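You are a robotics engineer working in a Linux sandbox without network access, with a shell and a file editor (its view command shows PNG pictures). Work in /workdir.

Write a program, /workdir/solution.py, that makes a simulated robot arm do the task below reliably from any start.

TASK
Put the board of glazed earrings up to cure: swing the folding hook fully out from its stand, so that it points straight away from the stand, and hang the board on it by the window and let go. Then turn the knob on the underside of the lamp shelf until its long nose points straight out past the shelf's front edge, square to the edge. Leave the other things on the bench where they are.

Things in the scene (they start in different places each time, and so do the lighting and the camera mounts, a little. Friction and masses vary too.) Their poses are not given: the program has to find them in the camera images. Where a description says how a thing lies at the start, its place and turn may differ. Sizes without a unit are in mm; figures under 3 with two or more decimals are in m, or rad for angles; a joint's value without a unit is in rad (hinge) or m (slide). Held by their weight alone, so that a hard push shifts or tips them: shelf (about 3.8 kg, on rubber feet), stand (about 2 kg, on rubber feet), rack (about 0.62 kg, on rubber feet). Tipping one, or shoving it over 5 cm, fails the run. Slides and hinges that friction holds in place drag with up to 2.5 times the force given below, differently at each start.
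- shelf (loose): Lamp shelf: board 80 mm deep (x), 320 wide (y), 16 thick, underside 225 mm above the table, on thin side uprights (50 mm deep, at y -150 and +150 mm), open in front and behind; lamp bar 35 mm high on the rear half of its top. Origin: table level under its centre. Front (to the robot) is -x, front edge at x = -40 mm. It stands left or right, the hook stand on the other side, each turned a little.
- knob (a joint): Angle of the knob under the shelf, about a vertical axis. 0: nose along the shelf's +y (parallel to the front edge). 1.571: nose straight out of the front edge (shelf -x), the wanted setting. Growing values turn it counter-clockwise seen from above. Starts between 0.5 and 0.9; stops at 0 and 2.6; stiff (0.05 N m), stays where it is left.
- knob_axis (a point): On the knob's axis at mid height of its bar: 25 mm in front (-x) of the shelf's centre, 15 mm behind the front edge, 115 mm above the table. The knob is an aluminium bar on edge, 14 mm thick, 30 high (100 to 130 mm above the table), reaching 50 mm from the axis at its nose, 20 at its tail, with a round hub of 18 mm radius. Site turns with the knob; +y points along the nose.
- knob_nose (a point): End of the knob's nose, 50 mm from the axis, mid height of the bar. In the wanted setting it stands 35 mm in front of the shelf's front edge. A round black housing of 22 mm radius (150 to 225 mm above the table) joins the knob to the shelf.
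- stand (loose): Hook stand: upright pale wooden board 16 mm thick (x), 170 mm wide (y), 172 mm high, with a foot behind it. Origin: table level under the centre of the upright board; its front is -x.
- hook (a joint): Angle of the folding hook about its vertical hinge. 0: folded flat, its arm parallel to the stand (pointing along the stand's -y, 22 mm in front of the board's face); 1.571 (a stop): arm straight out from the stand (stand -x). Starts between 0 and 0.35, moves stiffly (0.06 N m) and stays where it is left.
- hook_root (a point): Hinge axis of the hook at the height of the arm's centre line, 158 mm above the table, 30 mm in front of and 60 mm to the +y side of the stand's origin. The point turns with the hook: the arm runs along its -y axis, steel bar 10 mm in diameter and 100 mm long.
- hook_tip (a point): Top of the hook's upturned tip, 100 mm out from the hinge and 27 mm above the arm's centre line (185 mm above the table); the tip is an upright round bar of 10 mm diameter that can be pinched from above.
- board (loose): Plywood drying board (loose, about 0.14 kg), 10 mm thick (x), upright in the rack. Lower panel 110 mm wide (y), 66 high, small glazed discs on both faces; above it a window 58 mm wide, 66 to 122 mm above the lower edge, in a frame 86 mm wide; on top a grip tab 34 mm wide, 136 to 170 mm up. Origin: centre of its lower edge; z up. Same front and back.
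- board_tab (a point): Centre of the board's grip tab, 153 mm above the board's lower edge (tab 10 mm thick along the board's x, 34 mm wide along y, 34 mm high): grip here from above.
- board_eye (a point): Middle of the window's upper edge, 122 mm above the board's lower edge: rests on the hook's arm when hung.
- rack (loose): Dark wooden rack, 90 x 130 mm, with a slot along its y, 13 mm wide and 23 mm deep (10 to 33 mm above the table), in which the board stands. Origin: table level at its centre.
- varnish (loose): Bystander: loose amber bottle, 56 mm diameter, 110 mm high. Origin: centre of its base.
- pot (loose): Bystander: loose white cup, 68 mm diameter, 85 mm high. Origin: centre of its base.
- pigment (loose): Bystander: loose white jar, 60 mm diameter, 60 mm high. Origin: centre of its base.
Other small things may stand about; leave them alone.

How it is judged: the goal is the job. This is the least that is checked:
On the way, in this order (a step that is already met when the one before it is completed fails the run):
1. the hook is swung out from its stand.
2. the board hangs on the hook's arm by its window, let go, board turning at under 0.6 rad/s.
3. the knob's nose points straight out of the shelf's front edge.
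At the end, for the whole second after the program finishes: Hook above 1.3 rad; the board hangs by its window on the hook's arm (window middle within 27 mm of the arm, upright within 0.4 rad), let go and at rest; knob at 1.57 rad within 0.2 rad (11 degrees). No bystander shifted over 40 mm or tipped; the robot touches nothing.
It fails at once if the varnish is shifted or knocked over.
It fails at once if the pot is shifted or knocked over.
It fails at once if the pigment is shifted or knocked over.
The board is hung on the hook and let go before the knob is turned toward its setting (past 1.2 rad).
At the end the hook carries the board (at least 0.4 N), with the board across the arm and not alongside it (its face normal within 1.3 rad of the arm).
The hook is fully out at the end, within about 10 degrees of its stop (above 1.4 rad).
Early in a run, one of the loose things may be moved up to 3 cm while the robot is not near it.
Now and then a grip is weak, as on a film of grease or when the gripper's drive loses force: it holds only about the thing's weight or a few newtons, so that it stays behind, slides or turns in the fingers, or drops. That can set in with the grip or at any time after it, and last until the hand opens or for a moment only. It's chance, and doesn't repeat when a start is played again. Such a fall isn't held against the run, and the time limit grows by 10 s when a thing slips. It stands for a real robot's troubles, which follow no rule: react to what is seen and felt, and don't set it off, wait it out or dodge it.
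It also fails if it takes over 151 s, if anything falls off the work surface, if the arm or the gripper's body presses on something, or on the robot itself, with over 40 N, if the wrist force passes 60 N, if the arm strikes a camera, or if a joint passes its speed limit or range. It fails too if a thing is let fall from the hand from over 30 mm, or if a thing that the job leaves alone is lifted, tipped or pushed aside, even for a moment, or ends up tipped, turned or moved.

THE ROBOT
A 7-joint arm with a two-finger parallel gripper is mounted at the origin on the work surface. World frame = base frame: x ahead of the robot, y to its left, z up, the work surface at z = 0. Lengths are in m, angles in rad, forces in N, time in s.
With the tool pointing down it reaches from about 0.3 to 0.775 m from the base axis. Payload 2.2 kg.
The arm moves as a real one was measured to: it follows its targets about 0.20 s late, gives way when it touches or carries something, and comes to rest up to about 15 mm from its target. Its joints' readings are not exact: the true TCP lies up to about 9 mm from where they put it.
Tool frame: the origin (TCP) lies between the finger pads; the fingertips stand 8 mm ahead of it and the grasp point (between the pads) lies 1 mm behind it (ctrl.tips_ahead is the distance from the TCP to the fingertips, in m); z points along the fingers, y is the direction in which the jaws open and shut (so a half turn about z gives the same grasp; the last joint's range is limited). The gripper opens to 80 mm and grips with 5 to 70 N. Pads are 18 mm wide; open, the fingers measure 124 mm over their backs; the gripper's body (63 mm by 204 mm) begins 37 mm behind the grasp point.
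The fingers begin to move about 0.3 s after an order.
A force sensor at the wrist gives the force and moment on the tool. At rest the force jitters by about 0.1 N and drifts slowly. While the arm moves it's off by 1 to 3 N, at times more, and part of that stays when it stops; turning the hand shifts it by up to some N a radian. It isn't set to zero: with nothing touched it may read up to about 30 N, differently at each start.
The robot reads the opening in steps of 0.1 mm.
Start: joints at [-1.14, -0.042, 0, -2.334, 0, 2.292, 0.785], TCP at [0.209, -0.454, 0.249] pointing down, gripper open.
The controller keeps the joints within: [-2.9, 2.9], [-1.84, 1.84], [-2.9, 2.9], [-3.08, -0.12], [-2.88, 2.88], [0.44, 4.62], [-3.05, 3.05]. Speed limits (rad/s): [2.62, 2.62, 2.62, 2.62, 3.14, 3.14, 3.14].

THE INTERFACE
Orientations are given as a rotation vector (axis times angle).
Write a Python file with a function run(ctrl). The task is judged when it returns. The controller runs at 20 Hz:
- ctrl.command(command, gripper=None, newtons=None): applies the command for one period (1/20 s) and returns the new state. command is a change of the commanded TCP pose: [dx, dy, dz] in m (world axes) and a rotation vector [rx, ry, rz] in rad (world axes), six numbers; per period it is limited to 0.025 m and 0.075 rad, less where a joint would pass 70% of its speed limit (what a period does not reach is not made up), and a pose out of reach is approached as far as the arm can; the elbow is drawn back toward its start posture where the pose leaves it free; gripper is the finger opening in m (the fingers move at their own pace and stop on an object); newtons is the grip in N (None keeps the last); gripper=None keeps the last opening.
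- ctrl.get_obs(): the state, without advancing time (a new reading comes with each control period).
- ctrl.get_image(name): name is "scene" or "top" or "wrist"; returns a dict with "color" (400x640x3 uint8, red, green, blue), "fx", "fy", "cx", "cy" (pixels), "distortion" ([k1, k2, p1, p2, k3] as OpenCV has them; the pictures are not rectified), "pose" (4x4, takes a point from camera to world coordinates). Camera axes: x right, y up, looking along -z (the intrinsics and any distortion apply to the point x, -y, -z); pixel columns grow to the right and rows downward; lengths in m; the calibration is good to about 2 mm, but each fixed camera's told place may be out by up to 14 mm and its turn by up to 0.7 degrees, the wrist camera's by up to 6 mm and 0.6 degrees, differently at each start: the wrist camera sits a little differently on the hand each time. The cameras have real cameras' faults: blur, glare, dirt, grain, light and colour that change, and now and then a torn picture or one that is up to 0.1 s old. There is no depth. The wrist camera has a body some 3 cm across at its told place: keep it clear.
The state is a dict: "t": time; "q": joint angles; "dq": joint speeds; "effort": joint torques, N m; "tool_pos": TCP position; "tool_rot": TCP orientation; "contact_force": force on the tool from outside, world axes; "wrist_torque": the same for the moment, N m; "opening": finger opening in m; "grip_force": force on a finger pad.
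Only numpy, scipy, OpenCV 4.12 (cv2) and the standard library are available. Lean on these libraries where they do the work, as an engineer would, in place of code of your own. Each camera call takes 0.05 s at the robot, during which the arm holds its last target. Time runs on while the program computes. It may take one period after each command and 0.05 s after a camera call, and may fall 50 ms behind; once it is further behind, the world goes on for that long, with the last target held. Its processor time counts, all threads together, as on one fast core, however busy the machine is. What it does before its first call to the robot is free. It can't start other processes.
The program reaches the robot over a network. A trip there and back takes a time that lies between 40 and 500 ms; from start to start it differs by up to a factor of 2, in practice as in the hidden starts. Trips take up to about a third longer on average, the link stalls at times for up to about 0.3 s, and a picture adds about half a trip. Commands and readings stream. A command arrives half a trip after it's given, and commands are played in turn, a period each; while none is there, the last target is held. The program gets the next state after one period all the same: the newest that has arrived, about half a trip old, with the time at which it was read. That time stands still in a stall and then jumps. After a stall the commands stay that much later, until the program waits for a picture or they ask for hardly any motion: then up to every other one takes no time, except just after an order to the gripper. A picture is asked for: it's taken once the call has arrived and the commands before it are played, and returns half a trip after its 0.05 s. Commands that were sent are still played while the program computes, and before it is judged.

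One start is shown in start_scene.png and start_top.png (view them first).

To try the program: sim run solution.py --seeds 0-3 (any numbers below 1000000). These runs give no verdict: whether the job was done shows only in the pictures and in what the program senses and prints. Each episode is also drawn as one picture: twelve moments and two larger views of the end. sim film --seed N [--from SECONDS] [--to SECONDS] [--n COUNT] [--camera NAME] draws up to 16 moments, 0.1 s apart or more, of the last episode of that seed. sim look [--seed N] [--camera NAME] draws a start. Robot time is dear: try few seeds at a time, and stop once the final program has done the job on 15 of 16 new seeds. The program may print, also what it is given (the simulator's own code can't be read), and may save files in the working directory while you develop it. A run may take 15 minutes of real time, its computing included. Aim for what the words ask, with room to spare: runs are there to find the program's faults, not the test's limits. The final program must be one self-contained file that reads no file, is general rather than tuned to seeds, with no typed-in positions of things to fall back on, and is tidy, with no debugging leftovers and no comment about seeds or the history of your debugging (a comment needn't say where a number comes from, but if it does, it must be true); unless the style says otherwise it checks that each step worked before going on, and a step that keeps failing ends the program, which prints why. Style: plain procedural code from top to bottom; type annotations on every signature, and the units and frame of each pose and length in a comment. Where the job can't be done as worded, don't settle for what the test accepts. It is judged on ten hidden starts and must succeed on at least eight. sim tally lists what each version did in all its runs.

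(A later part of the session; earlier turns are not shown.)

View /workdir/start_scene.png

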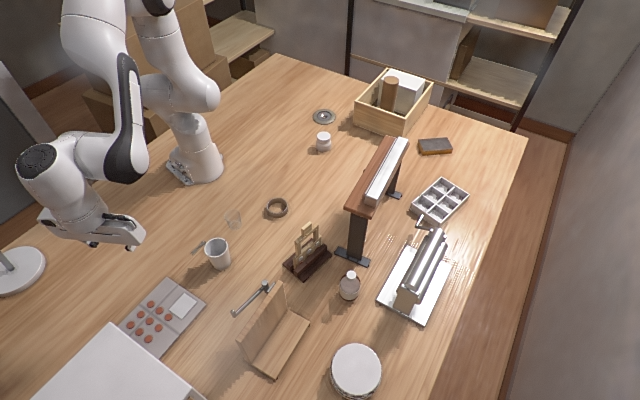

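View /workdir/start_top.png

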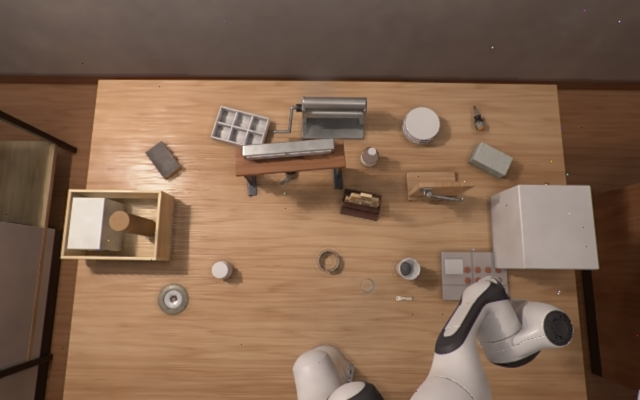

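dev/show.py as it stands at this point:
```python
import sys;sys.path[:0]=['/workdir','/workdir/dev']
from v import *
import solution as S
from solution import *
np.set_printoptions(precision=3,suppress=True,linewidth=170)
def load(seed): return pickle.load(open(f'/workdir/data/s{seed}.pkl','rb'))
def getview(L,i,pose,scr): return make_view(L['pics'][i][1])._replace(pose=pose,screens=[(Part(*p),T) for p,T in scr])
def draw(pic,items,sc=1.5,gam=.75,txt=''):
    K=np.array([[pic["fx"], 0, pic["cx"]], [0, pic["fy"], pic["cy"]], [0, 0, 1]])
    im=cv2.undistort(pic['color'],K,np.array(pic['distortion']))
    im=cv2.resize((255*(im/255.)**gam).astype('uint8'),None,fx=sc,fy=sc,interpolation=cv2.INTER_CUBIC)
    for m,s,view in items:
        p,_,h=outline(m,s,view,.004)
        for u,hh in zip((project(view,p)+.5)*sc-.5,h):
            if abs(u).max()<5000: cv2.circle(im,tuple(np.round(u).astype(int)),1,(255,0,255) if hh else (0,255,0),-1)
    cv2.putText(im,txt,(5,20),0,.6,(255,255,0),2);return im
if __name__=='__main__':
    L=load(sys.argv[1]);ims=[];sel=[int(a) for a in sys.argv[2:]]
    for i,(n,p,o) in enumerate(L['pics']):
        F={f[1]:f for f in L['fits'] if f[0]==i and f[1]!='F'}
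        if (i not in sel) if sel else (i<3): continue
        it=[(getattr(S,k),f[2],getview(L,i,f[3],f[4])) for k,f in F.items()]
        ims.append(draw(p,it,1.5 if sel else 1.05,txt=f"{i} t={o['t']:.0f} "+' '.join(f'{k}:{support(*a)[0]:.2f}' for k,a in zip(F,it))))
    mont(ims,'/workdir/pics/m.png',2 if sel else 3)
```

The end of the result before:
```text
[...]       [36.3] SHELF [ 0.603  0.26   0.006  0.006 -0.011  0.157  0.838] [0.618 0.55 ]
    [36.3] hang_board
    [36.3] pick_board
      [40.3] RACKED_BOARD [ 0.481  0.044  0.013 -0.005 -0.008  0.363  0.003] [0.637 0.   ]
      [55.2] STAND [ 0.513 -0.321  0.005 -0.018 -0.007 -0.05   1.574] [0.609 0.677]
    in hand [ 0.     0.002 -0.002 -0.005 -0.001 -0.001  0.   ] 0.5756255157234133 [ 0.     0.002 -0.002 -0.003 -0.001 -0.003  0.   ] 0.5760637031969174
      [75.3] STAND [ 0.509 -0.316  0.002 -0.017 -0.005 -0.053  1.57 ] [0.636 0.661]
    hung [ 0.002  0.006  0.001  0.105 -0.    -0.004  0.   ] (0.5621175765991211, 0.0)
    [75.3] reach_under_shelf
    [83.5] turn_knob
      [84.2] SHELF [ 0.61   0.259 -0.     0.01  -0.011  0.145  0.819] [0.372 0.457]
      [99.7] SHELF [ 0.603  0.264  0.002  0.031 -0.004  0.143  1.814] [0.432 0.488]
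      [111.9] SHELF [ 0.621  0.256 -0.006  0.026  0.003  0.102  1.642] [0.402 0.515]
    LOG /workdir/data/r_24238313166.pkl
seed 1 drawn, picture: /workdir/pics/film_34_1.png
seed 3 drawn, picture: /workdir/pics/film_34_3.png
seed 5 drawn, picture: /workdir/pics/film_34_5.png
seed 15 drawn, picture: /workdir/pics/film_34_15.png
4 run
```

```bash
cd /workdir; python3 dev/show.py 1; cp pics/m.png pics/a.png; python3 dev/show.py 15; cp pics/m.png pics/b.png;  python3 dev/show.py 5; cp pics/m.png pics/c.png
```

View /workdir/pics/a.png

View /workdir/pics/b.png

View /workdir/pics/c.png

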